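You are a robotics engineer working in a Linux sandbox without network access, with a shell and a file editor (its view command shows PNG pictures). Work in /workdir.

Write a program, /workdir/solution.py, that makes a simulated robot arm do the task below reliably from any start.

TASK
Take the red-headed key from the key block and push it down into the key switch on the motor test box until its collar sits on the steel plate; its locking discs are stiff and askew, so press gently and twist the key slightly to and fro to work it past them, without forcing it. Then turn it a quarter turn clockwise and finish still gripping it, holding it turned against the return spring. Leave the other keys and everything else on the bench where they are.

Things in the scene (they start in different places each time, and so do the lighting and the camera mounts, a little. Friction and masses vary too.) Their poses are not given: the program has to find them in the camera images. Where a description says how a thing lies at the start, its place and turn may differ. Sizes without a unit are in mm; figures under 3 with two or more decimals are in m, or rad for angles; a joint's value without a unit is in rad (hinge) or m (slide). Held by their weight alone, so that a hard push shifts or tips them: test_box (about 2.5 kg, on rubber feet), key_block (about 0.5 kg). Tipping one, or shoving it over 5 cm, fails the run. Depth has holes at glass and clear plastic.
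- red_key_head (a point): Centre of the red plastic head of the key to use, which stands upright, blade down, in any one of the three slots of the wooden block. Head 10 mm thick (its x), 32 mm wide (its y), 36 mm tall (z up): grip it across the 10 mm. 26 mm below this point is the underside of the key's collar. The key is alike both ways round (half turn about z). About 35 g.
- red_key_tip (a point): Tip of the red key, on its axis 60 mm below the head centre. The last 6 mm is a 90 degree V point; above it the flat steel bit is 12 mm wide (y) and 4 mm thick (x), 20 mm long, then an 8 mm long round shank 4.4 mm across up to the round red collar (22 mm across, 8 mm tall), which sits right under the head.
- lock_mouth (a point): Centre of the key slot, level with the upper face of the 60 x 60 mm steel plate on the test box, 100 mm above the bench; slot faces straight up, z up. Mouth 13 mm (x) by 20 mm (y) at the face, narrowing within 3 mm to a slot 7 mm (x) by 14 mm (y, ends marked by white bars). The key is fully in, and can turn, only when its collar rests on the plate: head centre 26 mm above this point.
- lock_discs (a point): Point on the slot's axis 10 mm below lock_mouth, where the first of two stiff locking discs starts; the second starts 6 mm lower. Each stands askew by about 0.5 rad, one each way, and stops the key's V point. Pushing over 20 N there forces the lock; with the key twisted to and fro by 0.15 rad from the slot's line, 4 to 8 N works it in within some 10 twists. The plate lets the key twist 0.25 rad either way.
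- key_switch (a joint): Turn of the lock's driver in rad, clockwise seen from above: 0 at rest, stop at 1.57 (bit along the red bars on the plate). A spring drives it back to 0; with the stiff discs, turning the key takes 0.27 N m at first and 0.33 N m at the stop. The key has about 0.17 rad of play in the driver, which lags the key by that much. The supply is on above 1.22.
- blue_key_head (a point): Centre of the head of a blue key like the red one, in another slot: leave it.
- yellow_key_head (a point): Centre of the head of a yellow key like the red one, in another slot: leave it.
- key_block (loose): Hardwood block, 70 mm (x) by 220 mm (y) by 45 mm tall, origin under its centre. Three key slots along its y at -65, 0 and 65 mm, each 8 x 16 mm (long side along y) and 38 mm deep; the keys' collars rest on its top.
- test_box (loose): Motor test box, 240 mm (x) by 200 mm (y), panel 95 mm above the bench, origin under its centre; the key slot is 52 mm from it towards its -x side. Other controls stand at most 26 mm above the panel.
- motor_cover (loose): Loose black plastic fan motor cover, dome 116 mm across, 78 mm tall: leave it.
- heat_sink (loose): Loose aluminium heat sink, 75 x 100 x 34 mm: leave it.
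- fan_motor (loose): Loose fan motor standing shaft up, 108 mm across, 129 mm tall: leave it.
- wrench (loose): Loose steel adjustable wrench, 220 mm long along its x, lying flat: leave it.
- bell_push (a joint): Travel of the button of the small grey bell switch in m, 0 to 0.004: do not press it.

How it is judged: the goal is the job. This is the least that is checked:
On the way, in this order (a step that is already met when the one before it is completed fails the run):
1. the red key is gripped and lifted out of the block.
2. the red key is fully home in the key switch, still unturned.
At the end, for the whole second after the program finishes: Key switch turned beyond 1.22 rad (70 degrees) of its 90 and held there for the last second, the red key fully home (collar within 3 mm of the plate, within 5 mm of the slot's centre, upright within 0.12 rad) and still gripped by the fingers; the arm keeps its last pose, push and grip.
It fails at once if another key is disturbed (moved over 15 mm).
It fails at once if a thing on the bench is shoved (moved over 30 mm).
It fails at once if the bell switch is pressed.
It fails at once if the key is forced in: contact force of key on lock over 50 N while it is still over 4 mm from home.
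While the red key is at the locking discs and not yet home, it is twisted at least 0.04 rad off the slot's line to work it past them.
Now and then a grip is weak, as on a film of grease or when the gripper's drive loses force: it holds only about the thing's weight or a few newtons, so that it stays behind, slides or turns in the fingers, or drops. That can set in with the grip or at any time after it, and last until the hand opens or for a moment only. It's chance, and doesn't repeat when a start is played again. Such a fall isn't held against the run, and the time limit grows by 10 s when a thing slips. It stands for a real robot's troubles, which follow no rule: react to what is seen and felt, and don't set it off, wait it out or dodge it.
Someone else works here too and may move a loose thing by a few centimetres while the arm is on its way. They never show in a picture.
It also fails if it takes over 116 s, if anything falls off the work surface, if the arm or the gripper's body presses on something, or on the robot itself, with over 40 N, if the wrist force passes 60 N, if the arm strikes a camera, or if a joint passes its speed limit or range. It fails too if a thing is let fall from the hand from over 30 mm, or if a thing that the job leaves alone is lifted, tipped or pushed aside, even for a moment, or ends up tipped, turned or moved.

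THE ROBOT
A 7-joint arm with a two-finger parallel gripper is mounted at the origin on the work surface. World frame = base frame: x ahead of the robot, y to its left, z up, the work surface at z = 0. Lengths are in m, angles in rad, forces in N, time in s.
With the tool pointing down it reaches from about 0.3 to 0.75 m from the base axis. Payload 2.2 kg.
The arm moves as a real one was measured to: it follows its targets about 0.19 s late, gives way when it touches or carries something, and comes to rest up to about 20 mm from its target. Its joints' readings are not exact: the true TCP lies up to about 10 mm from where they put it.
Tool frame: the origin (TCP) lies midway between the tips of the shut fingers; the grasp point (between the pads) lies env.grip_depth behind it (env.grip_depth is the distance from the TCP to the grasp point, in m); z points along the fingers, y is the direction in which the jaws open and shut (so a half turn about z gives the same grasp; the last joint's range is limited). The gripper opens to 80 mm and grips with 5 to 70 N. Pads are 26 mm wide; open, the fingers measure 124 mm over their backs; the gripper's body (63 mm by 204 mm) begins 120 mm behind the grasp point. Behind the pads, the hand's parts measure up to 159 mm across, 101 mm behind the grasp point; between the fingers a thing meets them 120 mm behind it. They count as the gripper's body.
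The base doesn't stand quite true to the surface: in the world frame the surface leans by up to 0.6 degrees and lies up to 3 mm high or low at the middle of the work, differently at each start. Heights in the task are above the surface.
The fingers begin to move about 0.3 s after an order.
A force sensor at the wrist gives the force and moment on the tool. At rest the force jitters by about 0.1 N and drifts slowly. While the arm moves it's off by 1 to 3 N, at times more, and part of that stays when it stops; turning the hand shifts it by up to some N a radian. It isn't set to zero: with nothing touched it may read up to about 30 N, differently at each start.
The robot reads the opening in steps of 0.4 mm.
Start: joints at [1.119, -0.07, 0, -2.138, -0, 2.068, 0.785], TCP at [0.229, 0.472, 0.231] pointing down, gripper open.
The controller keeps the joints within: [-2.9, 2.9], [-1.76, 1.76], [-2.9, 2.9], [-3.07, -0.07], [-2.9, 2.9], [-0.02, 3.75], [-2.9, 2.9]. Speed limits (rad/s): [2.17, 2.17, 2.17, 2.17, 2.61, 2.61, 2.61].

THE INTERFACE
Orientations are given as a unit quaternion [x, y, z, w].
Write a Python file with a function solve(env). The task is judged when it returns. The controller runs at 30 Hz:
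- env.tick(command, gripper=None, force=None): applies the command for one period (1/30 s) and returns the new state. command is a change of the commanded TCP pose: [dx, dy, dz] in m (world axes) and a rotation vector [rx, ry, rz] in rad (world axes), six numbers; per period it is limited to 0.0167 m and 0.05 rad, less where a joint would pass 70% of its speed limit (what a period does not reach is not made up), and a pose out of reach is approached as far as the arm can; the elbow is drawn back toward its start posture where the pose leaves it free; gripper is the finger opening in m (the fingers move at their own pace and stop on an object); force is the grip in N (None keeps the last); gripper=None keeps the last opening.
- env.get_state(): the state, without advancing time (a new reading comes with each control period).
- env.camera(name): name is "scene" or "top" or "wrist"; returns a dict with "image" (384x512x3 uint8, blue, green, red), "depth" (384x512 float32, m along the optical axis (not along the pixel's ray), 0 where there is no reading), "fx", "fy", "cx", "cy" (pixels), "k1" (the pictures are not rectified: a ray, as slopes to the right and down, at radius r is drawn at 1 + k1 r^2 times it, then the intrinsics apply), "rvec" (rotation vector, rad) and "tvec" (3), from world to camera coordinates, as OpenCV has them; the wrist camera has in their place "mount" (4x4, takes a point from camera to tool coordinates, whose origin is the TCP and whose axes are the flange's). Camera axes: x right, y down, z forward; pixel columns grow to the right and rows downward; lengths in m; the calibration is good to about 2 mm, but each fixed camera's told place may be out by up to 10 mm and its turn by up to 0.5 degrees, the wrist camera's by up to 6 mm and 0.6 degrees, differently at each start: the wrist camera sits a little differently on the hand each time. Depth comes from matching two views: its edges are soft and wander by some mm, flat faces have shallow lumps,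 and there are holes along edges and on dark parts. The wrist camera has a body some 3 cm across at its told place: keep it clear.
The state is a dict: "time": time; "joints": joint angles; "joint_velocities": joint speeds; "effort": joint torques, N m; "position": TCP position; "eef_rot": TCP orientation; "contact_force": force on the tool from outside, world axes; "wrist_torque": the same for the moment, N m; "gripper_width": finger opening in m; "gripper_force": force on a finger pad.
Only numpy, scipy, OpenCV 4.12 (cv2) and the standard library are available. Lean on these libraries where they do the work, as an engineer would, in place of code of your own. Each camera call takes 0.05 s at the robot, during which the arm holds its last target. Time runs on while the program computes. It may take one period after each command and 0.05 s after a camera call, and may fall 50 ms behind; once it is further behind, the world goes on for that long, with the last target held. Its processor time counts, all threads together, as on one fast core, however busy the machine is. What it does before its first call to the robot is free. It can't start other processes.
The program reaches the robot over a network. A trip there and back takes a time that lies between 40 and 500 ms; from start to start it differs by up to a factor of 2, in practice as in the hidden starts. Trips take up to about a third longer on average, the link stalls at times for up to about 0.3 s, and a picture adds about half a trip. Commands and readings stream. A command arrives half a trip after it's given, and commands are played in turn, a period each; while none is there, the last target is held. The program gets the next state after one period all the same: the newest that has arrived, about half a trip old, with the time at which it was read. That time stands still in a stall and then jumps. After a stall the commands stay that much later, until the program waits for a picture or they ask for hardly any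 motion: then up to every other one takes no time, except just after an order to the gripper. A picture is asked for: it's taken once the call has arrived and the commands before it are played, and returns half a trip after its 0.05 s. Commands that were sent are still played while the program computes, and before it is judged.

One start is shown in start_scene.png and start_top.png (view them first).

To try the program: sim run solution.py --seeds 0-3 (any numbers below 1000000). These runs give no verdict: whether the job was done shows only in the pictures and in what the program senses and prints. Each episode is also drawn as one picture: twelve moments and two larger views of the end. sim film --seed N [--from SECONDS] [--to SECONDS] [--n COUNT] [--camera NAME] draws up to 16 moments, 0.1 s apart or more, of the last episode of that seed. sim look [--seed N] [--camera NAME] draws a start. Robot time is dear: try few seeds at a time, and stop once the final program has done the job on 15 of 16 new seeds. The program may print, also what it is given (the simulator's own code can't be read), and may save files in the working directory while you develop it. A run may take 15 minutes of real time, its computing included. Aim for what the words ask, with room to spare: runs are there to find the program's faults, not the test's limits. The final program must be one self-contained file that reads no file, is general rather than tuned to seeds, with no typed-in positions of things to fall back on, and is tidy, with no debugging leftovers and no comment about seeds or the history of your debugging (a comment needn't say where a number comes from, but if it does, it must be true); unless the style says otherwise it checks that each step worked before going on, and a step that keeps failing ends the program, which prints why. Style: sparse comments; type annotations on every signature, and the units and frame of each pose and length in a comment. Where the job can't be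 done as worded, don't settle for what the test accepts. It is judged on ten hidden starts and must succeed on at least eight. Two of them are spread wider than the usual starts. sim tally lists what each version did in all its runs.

View /workdir/start_scene.png

View /workdir/start_top.png

```bash
cd /workdir; ls -la; sim --help; sim run --help; sim film --help; sim look --help; nproc; python3 -V
```

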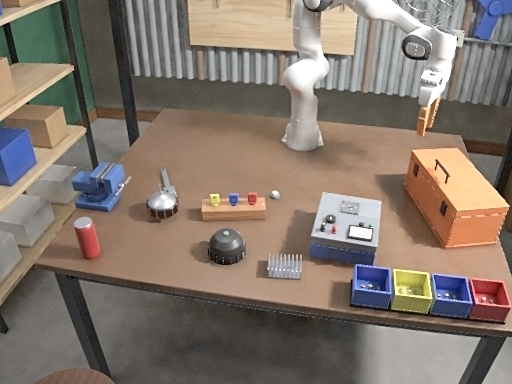

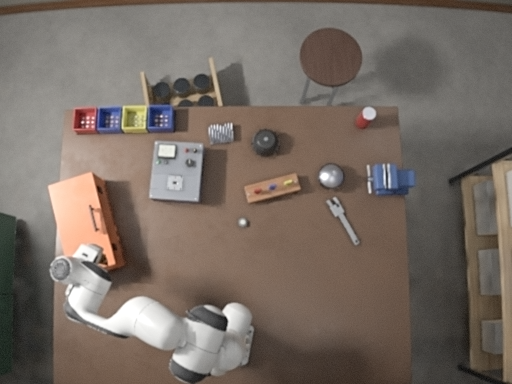

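```text
total 560
drwxr-xr-x  3 agent agent   4096 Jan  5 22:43 .
drwxr-xr-x 23 root  root    4096 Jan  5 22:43 ..
drwxr-xr-x  2 agent agent   4096 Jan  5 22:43 pics
-rw-r--r--  1 agent agent 298021 Jan  1  1970 start_scene.png
-rw-r--r--  1 agent agent 260497 Jan  1  1970 start_top.png
usage: sim [-h] {run,look,film,tally} ...

positional arguments:
  {run,look,film,tally}

options:
  -h, --help            show this help message and exit
usage: sim run [-h] [--seeds SEEDS] [--film] program

positional arguments:
  program

options:
  -h, --help     show this help message and exit
  --seeds SEEDS
  --film
usage: sim film [-h] [--seed SEED] [--from START] [--to STOP] [--n N]
                [--camera CAMERA]

options:
  -h, --help       show this help message and exit
  --seed SEED
  --from START
  --to STOP
  --n N
  --camera CAMERA
usage: sim look [-h] [--seed SEED] [--camera CAMERA]

options:
  -h, --help       show this help message and exit
  --seed SEED
  --camera CAMERA
4
Python 3.13.15
```

```bash
cd /workdir; ls pics; cat > probe0.py <<'E'
import numpy as np, pickle, time
def solve(env):
    print([a for a in dir(env) if not a.startswith('_')], env.grip_depth)
    s=env.get_state(); print(s)
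    d={n:env.camera(n) for n in ('scene','top','wrist')}
    for n,c in d.items(): print(n,{k:v for k,v in c.items() if k not in('image','depth')})
    d['state']=env.get_state(); print(d['state']['time'])
    pickle.dump(d,open('p0_%d.pkl'%int(abs(d['top']['tvec'][0])*1e6),'wb'))
E
time sim run probe0.py --seeds 0-3; ls . pics
```

```text
seed 0: ran (2.49 s)
  peaks (forces smoothed over 0.04 s; joint_speed as a share of its limit): {'wrist_N': 0.06, 'joint_speed': 0.0}
  printed:
    ['Unreachable', 'camera', 'get_state', 'grip_depth', 'tick'] 0.0189
    {'time': 0.0, 'joints': array([ 1.11899746e+00, -6.39659435e-02, -2.92180988e-07, -2.13849966e+00,
           -1.21756726e-07,  2.06780781e+00,  7.85005057e-01]), 'joint_velocities': array([-0.00241391, -0.00130429, -0.00166833, -0.00053236,  0.00107288,
            0.00427319,  0.00040103]), 'effort': array([ -0.09576843, -29.05369086,  -0.13190377,  23.29584202,
             0.56584688,   2.55903926,   0.10708283]), 'position': array([0.22883754, 0.4715616 , 0.22763717]), 'eef_rot': array([ 0.84751788,  0.53075618, -0.00285014,  0.00178497]), 'contact_force': array([  5.11010176,   9.65233237, -16.15685748]), 'wrist_torque': array([ 0.22528241, -0.30650453, -0.11315413]), 'gripper_force': 0.0, 'gripper_width': 0.08035199999999999}
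    scene {'fx': 460.58789918550394, 'fy': 460.58789918550394, 'cx': 260.2281804219288, 'cy': 191.83421929716076, 'k1': -0.14495873555891978, 'rvec': array([ 1.51798439,  1.81217078, -0.9126844 ]), 'tvec': array([ 0.16316483, -0.22842976,  2.06435841])}
    top {'fx': 479.8140320698299, 'fy': 479.8140320698299, 'cx': 254.21386391125523, 'cy': 187.7106806162549, 'k1': -0.18363480079836705, 'rvec': array([ 2.11083825, -2.13348177,  0.19205093]), 'tvec': array([-0.08940474,  0.56205587,  1.8968522 ])}
    wrist {'fx': 266.08226652951544, 'fy': 266.08226652951544, 'cx': 254.7996667810838, 'cy': 185.3343870534845, 'k1': -0.01481735792193996, 'mount': array([[ 1.36942529e-04, -9.67525319e-01, -2.52774087e-01,
             7.43755746e-02],
           [ 9.99999984e-01,  1.03876475e-04,  1.44158002e-04,
            -1.12447543e-02],
           [-1.13219236e-04, -2.52774103e-01,  9.67525318e-01,
            -1.85103097e-01],
           [ 0.00000000e+00,  0.00000000e+00,  0.00000000e+00,
             1.00000000e+00]])}
    1.0833
seed 1: ran (2.64 s)
  peaks (forces smoothed over 0.04 s; joint_speed as a share of its limit): {'wrist_N': 0.05, 'joint_speed': 0.0}
  printed:
    ['Unreachable', 'camera', 'get_state', 'grip_depth', 'tick'] 0.0189
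    {'time': 0.0, 'joints': array([ 1.11900075e+00, -6.39369172e-02,  7.48868000e-07, -2.13849011e+00,
            8.87762067e-07,  2.06781309e+00,  7.84998662e-01]), 'joint_velocities': array([-0.00211486, -0.00041019,  0.00308936,  0.00237759,  0.00168211,
            0.00205294,  0.00122138]), 'effort': array([ -0.23343462, -28.79094224,  -0.26617554,  23.39116573,
             0.58931077,   2.59018888,   0.1068233 ]), 'position': array([0.22883646, 0.47156508, 0.22762682]), 'eef_rot': array([ 0.84751514,  0.53076051, -0.00285638,  0.00178839]), 'contact_force': array([ 1.3906234 , -9.32254673, -4.16952071]), 'wrist_torque': array([-0.10023846,  0.03250223, -0.11756175]), 'gripper_force': 0.0, 'gripper_width': 0.08035199999999999}
    scene {'fx': 460.58789918550394, 'fy': 460.58789918550394, 'cx': 260.2281804219288, 'cy': 191.83421929716076, 'k1': -0.14495873555891978, 'rvec': array([ 1.52403726,  1.77997896, -0.92341397]), 'tvec': array([ 0.1500225 , -0.24229398,  2.04657328])}
    top {'fx': 479.8140320698299, 'fy': 479.8140320698299, 'cx': 254.21386391125523, 'cy': 187.7106806162549, 'k1': -0.18363480079836705, 'rvec': array([ 2.10125354, -2.14482364,  0.18693399]), 'tvec': array([-0.05825264,  0.55344441,  1.9174861 ])}
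    wrist {'fx': 266.08226652951544, 'fy': 266.08226652951544, 'cx': 254.7996667810838, 'cy': 185.3343870534845, 'k1': -0.01481735792193996, 'mount': array([[ 1.36942529e-04, -9.67525319e-01, -2.52774087e-01,
             7.43756804e-02],
           [ 9.99999984e-01,  1.03876475e-04,  1.44158002e-04,
            -1.12459617e-02],
           [-1.13219236e-04, -2.52774103e-01,  9.67525318e-01,
            -1.85098549e-01],
           [ 0.00000000e+00,  0.00000000e+00,  0.00000000e+00,
             1.00000000e+00]])}
    1.1917
seed 2: ran (2.43 s)
  peaks (forces smoothed over 0.04 s; joint_speed as a share of its limit): {'wrist_N': 0.04, 'joint_speed': 0.0}
  printed:
    ['Unreachable', 'camera', 'get_state', 'grip_depth', 'tick'] 0.0189
    {'time': 0.0, 'joints': array([ 1.11900472e+00, -6.39697202e-02, -7.55909891e-06, -2.13850342e+00,
           -2.77663630e-06,  2.06781842e+00,  7.85000953e-01]), 'joint_velocities': array([ 0.00173322,  0.00182556,  0.00185686, -0.00100853,  0.0014876 ,
            0.00038527,  0.00038246]), 'effort': array([ -0.0612013 , -29.10538582,  -0.12217263,  23.28057273,
             0.57323074,   2.55600456,   0.07823286]), 'position': array([0.22883897, 0.47156325, 0.22763832]), 'eef_rot': array([ 0.84751647,  0.53075848, -0.00284515,  0.00178293]), 'contact_force': array([ -0.38358255,  -3.45323646, -13.89749901]), 'wrist_torque': array([ 0.13554394,  0.18625655, -0.05093963]), 'gripper_force': 0.0, 'gripper_width': 0.08035199999999999}
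    scene {'fx': 460.58789918550394, 'fy': 460.58789918550394, 'cx': 260.2281804219288, 'cy': 191.83421929716076, 'k1': -0.14495873555891978, 'rvec': array([ 1.5364089 ,  1.80833032, -0.9353343 ]), 'tvec': array([ 0.18030999, -0.25564306,  2.06531968])}
    top {'fx': 479.8140320698299, 'fy': 479.8140320698299, 'cx': 254.21386391125523, 'cy': 187.7106806162549, 'k1': -0.18363480079836705, 'rvec': array([ 2.1394628 , -2.10829995,  0.21430298]), 'tvec': array([-0.10044354,  0.5673625 ,  1.91718016])}
    wrist {'fx': 266.08226652951544, 'fy': 266.08226652951544, 'cx': 254.7996667810838, 'cy': 185.3343870534845, 'k1': -0.01481735792193996, 'mount': array([[ 1.36942529e-04, -9.67525319e-01, -2.52774087e-01,
             7.43803690e-02],
           [ 9.99999984e-01,  1.03876475e-04,  1.44158002e-04,
            -1.12449479e-02],
           [-1.13219236e-04, -2.52774103e-01,  9.67525318e-01,
            -1.85094472e-01],
           [ 0.00000000e+00,  0.00000000e+00,  0.00000000e+00,
             1.00000000e+00]])}
    0.975
seed 3: ran (2.96 s)
  peaks (forces smoothed over 0.04 s; joint_speed as a share of its limit): {'wrist_N': 0.05, 'joint_speed': 0.0}
  printed:
    ['Unreachable', 'camera', 'get_state', 'grip_depth', 'tick'] 0.0189
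    {'time': 0.0, 'joints': array([ 1.11900194e+00, -6.39690425e-02, -6.21749921e-05, -2.13850277e+00,
            5.18443692e-06,  2.06781357e+00,  7.85001641e-01]), 'joint_velocities': array([ 3.32556745e-04,  1.51253710e-03, -4.69179605e-05, -1.02083365e-03,
            1.50280426e-04, -1.03993880e-03,  1.87685108e-05]), 'effort': array([  0.22854867, -29.09132337,   0.1704044 ,  23.25655142,
             0.57868331,   2.57087016,   0.11066164]), 'position': array([0.22886342, 0.47154993, 0.22763785]), 'eef_rot': array([ 0.84753286,  0.53073229, -0.00285004,  0.0017797 ]), 'contact_force': array([4.59264978, 0.07041725, 0.60250531]), 'wrist_torque': array([ 0.00326719, -0.06435742, -0.03322139]), 'gripper_force': 0.0, 'gripper_width': 0.08035199999999999}
    scene {'fx': 460.58789918550394, 'fy': 460.58789918550394, 'cx': 260.2281804219288, 'cy': 191.83421929716076, 'k1': -0.14495873555891978, 'rvec': array([ 1.54027303,  1.81571793, -0.92560177]), 'tvec': array([ 0.18718596, -0.26213507,  2.06098174])}
    top {'fx': 479.8140320698299, 'fy': 479.8140320698299, 'cx': 254.21386391125523, 'cy': 187.7106806162549, 'k1': -0.18363480079836705, 'rvec': array([ 2.15029663, -2.10110458,  0.18783809]), 'tvec': array([-0.08859948,  0.53707182,  1.92168919])}
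    wrist {'fx': 266.08226652951544, 'fy': 266.08226652951544, 'cx': 254.7996667810838, 'cy': 185.3343870534845, 'k1': -0.01481735792193996, 'mount': array([[ 1.36942529e-04, -9.67525319e-01, -2.52774087e-01,
             7.43775967e-02],
           [ 9.99999984e-01,  1.03876475e-04,  1.44158002e-04,
            -1.12446294e-02],
           [-1.13219236e-04, -2.52774103e-01,  9.67525318e-01,
            -1.85100145e-01],
           [ 0.00000000e+00,  0.00000000e+00,  0.00000000e+00,
             1.00000000e+00]])}
    1.5083
4 run
.:
p0_100443.pkl
p0_58252.pkl
p0_88599.pkl
p0_89404.pkl
pics
probe0.py
start_scene.png
start_top.png

pics:

real	0m6.414s
user	0m0.027s
sys	0m0.007s
```

```bash
cd /workdir; for s in 1 2 3 4 5 6 7 8 9 10 11 12; do sim look --seed $s --camera top; done; ls pics; cat > v0.py <<'E'
import pickle,glob,cv2,numpy as np
ims=[]
for f in ['p0_89404','p0_58252','p0_100443','p0_88599']:
    d=pickle.load(open(f+'.pkl','rb'))
    row=[]
    for n in('top','scene'):
        c=d[n]; K=np.array([[c['fx'],0,c['cx']],[0,c['fy'],c['cy']],[0,0,1]])
        uv=np.mgrid[0:384,0:512][::-1].reshape(2,-1).T.astype(np.float64)
        xy=cv2.undistortPoints(uv[:,None],K,np.array([c['k1'],0,0,0]))[:,0]
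        P=np.c_[xy,np.ones(len(xy))]*c['depth'].reshape(-1,1)
        R=cv2.Rodrigues(c['rvec'])[0]; W=(P-c['tvec'])@R
        z=W[:,2].reshape(384,512)
        v=cv2.applyColorMap(np.clip((z+.03)/.2*255,0,255).astype(np.uint8),cv2.COLORMAP_TURBO); v[c['depth']==0]=0
        row+=[v]
    row+=[d['top']['image'],d['wrist']['image']]
    ims.append(np.hstack(row))
cv2.imwrite('v.png',np.vstack(ims))
E
python3 v0.py
```

View /workdir/v.png

```text
picture: /workdir/pics/look_1.png
picture: /workdir/pics/look_2.png
picture: /workdir/pics/look_3.png
picture: /workdir/pics/look_4.png
picture: /workdir/pics/look_5.png
picture: /workdir/pics/look_6.png
picture: /workdir/pics/look_7.png
picture: /workdir/pics/look_8.png
picture: /workdir/pics/look_9.png
picture: /workdir/pics/look_10.png
picture: /workdir/pics/look_11.png
picture: /workdir/pics/look_12.png
look_1.png
look_10.png
look_11.png
look_12.png
look_2.png
look_3.png
look_4.png
look_5.png
look_6.png
look_7.png
look_8.png
look_9.png
```

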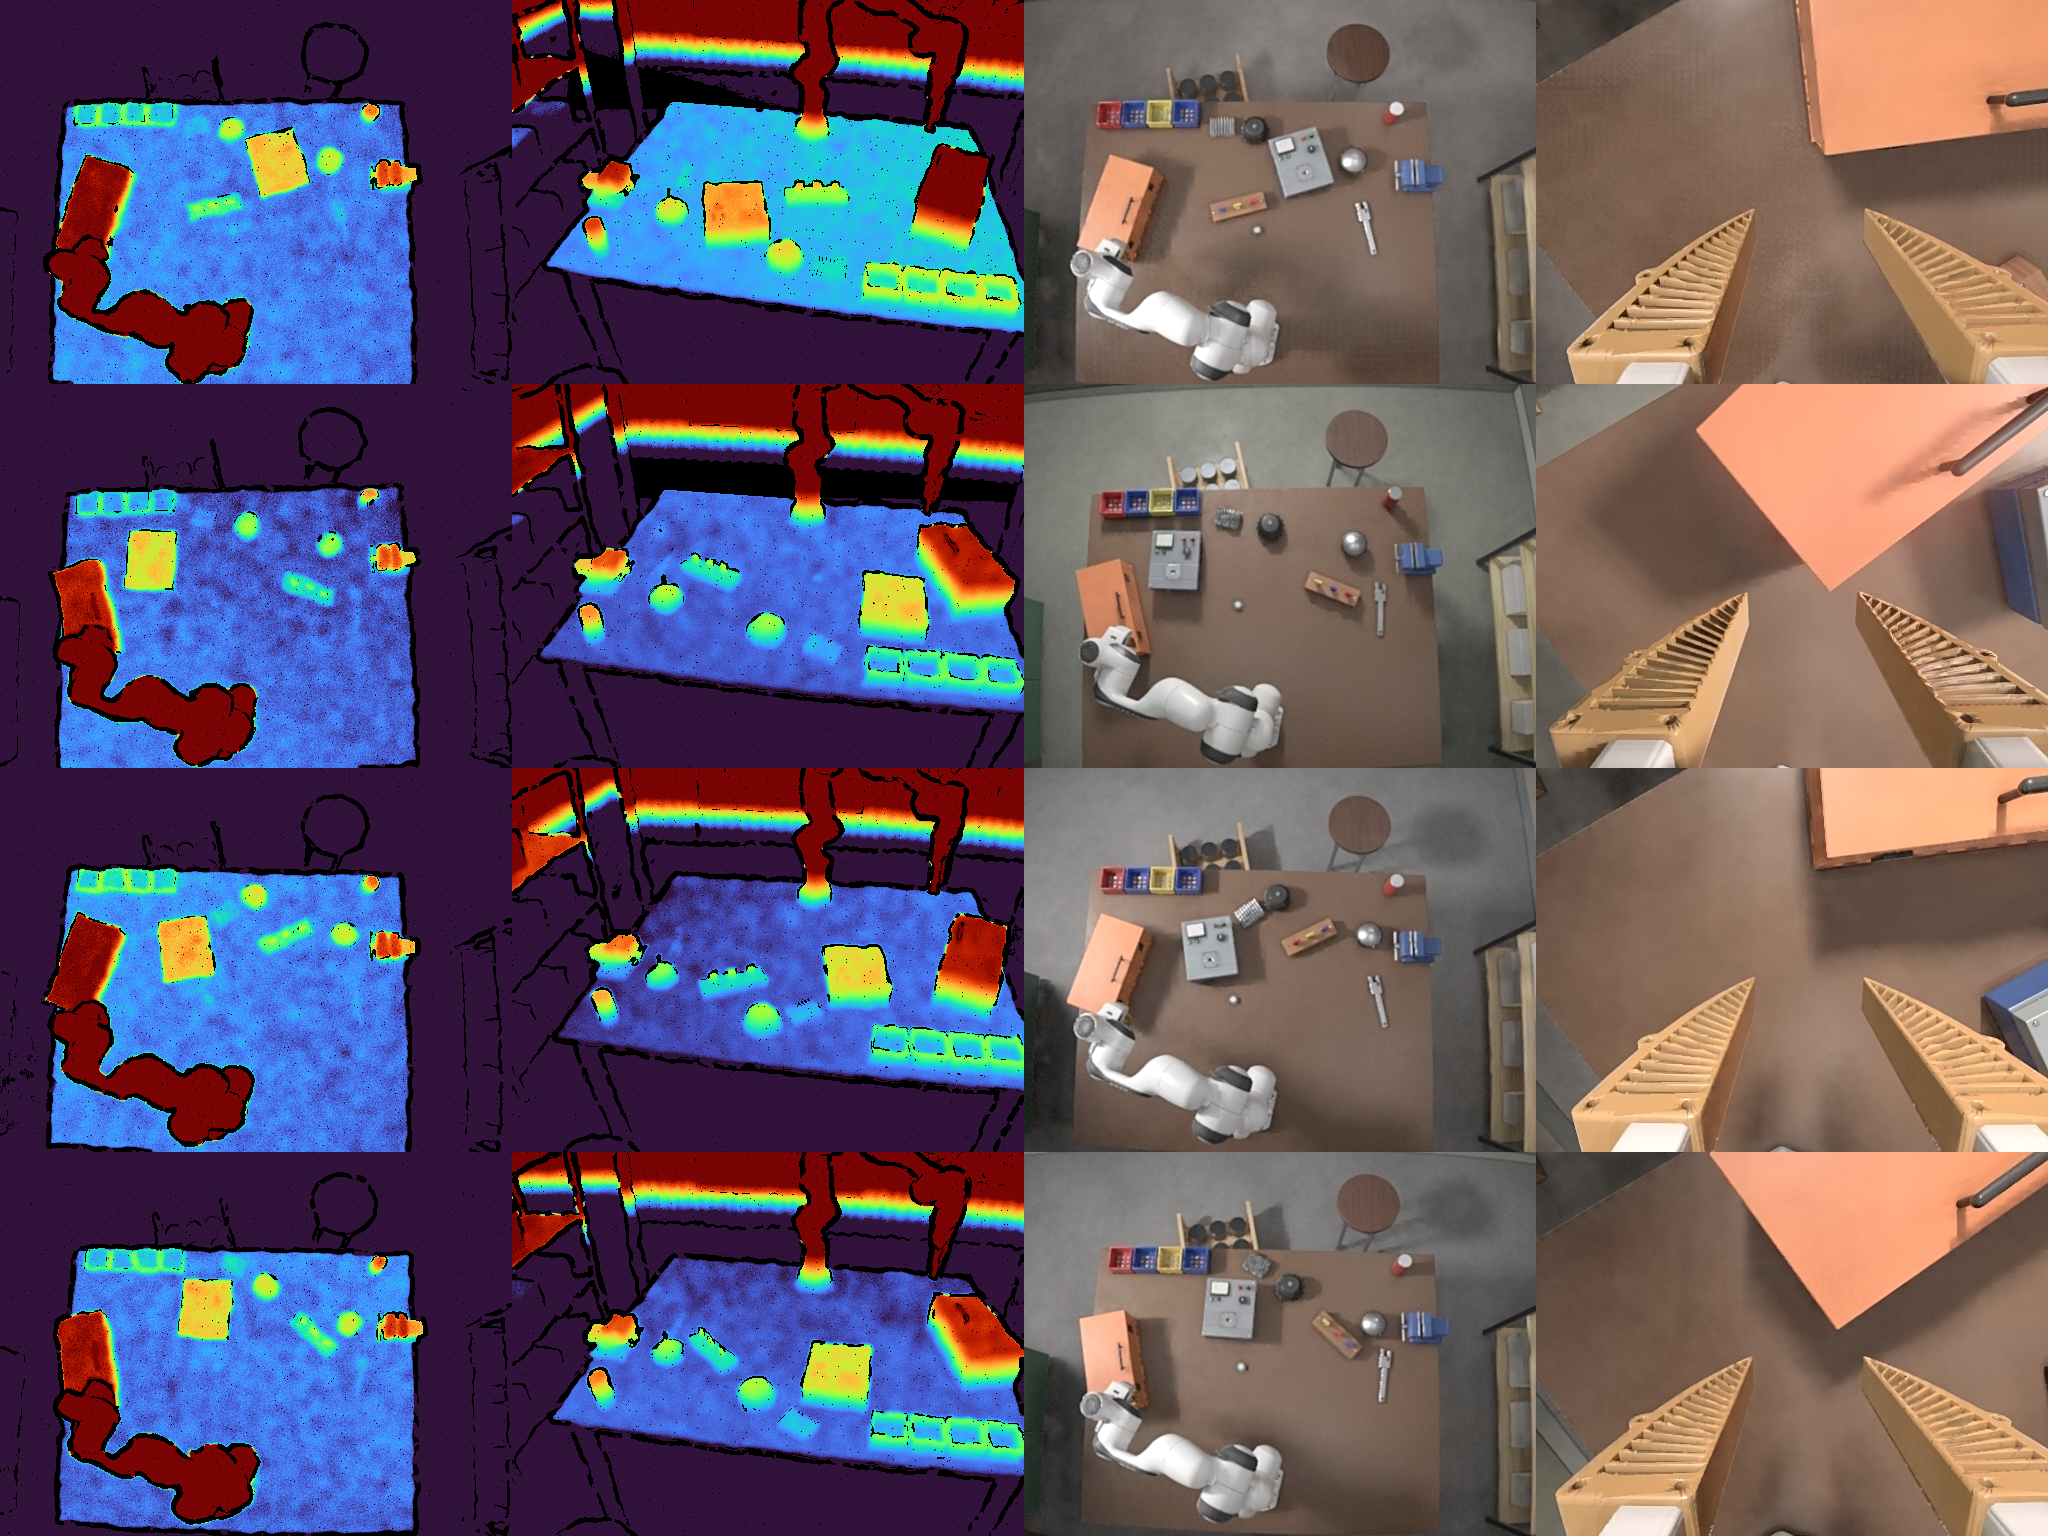

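```bash
cd /workdir; python3 -c "
import cv2,numpy as np
I=[cv2.imread('pics/look_%d.png'%i) for i in range(4,13)]
print(I[0].shape)
I=[cv2.resize(i[70:300,40:440],None,fx=1.7,fy=1.7,interpolation=cv2.INTER_CUBIC) for i in I]
cv2.imwrite('v.png',np.vstack([np.hstack(I[i:i+3]) for i in(0,3,6)]))"
```

View /workdir/v.png

```text
(384, 512, 3)
```

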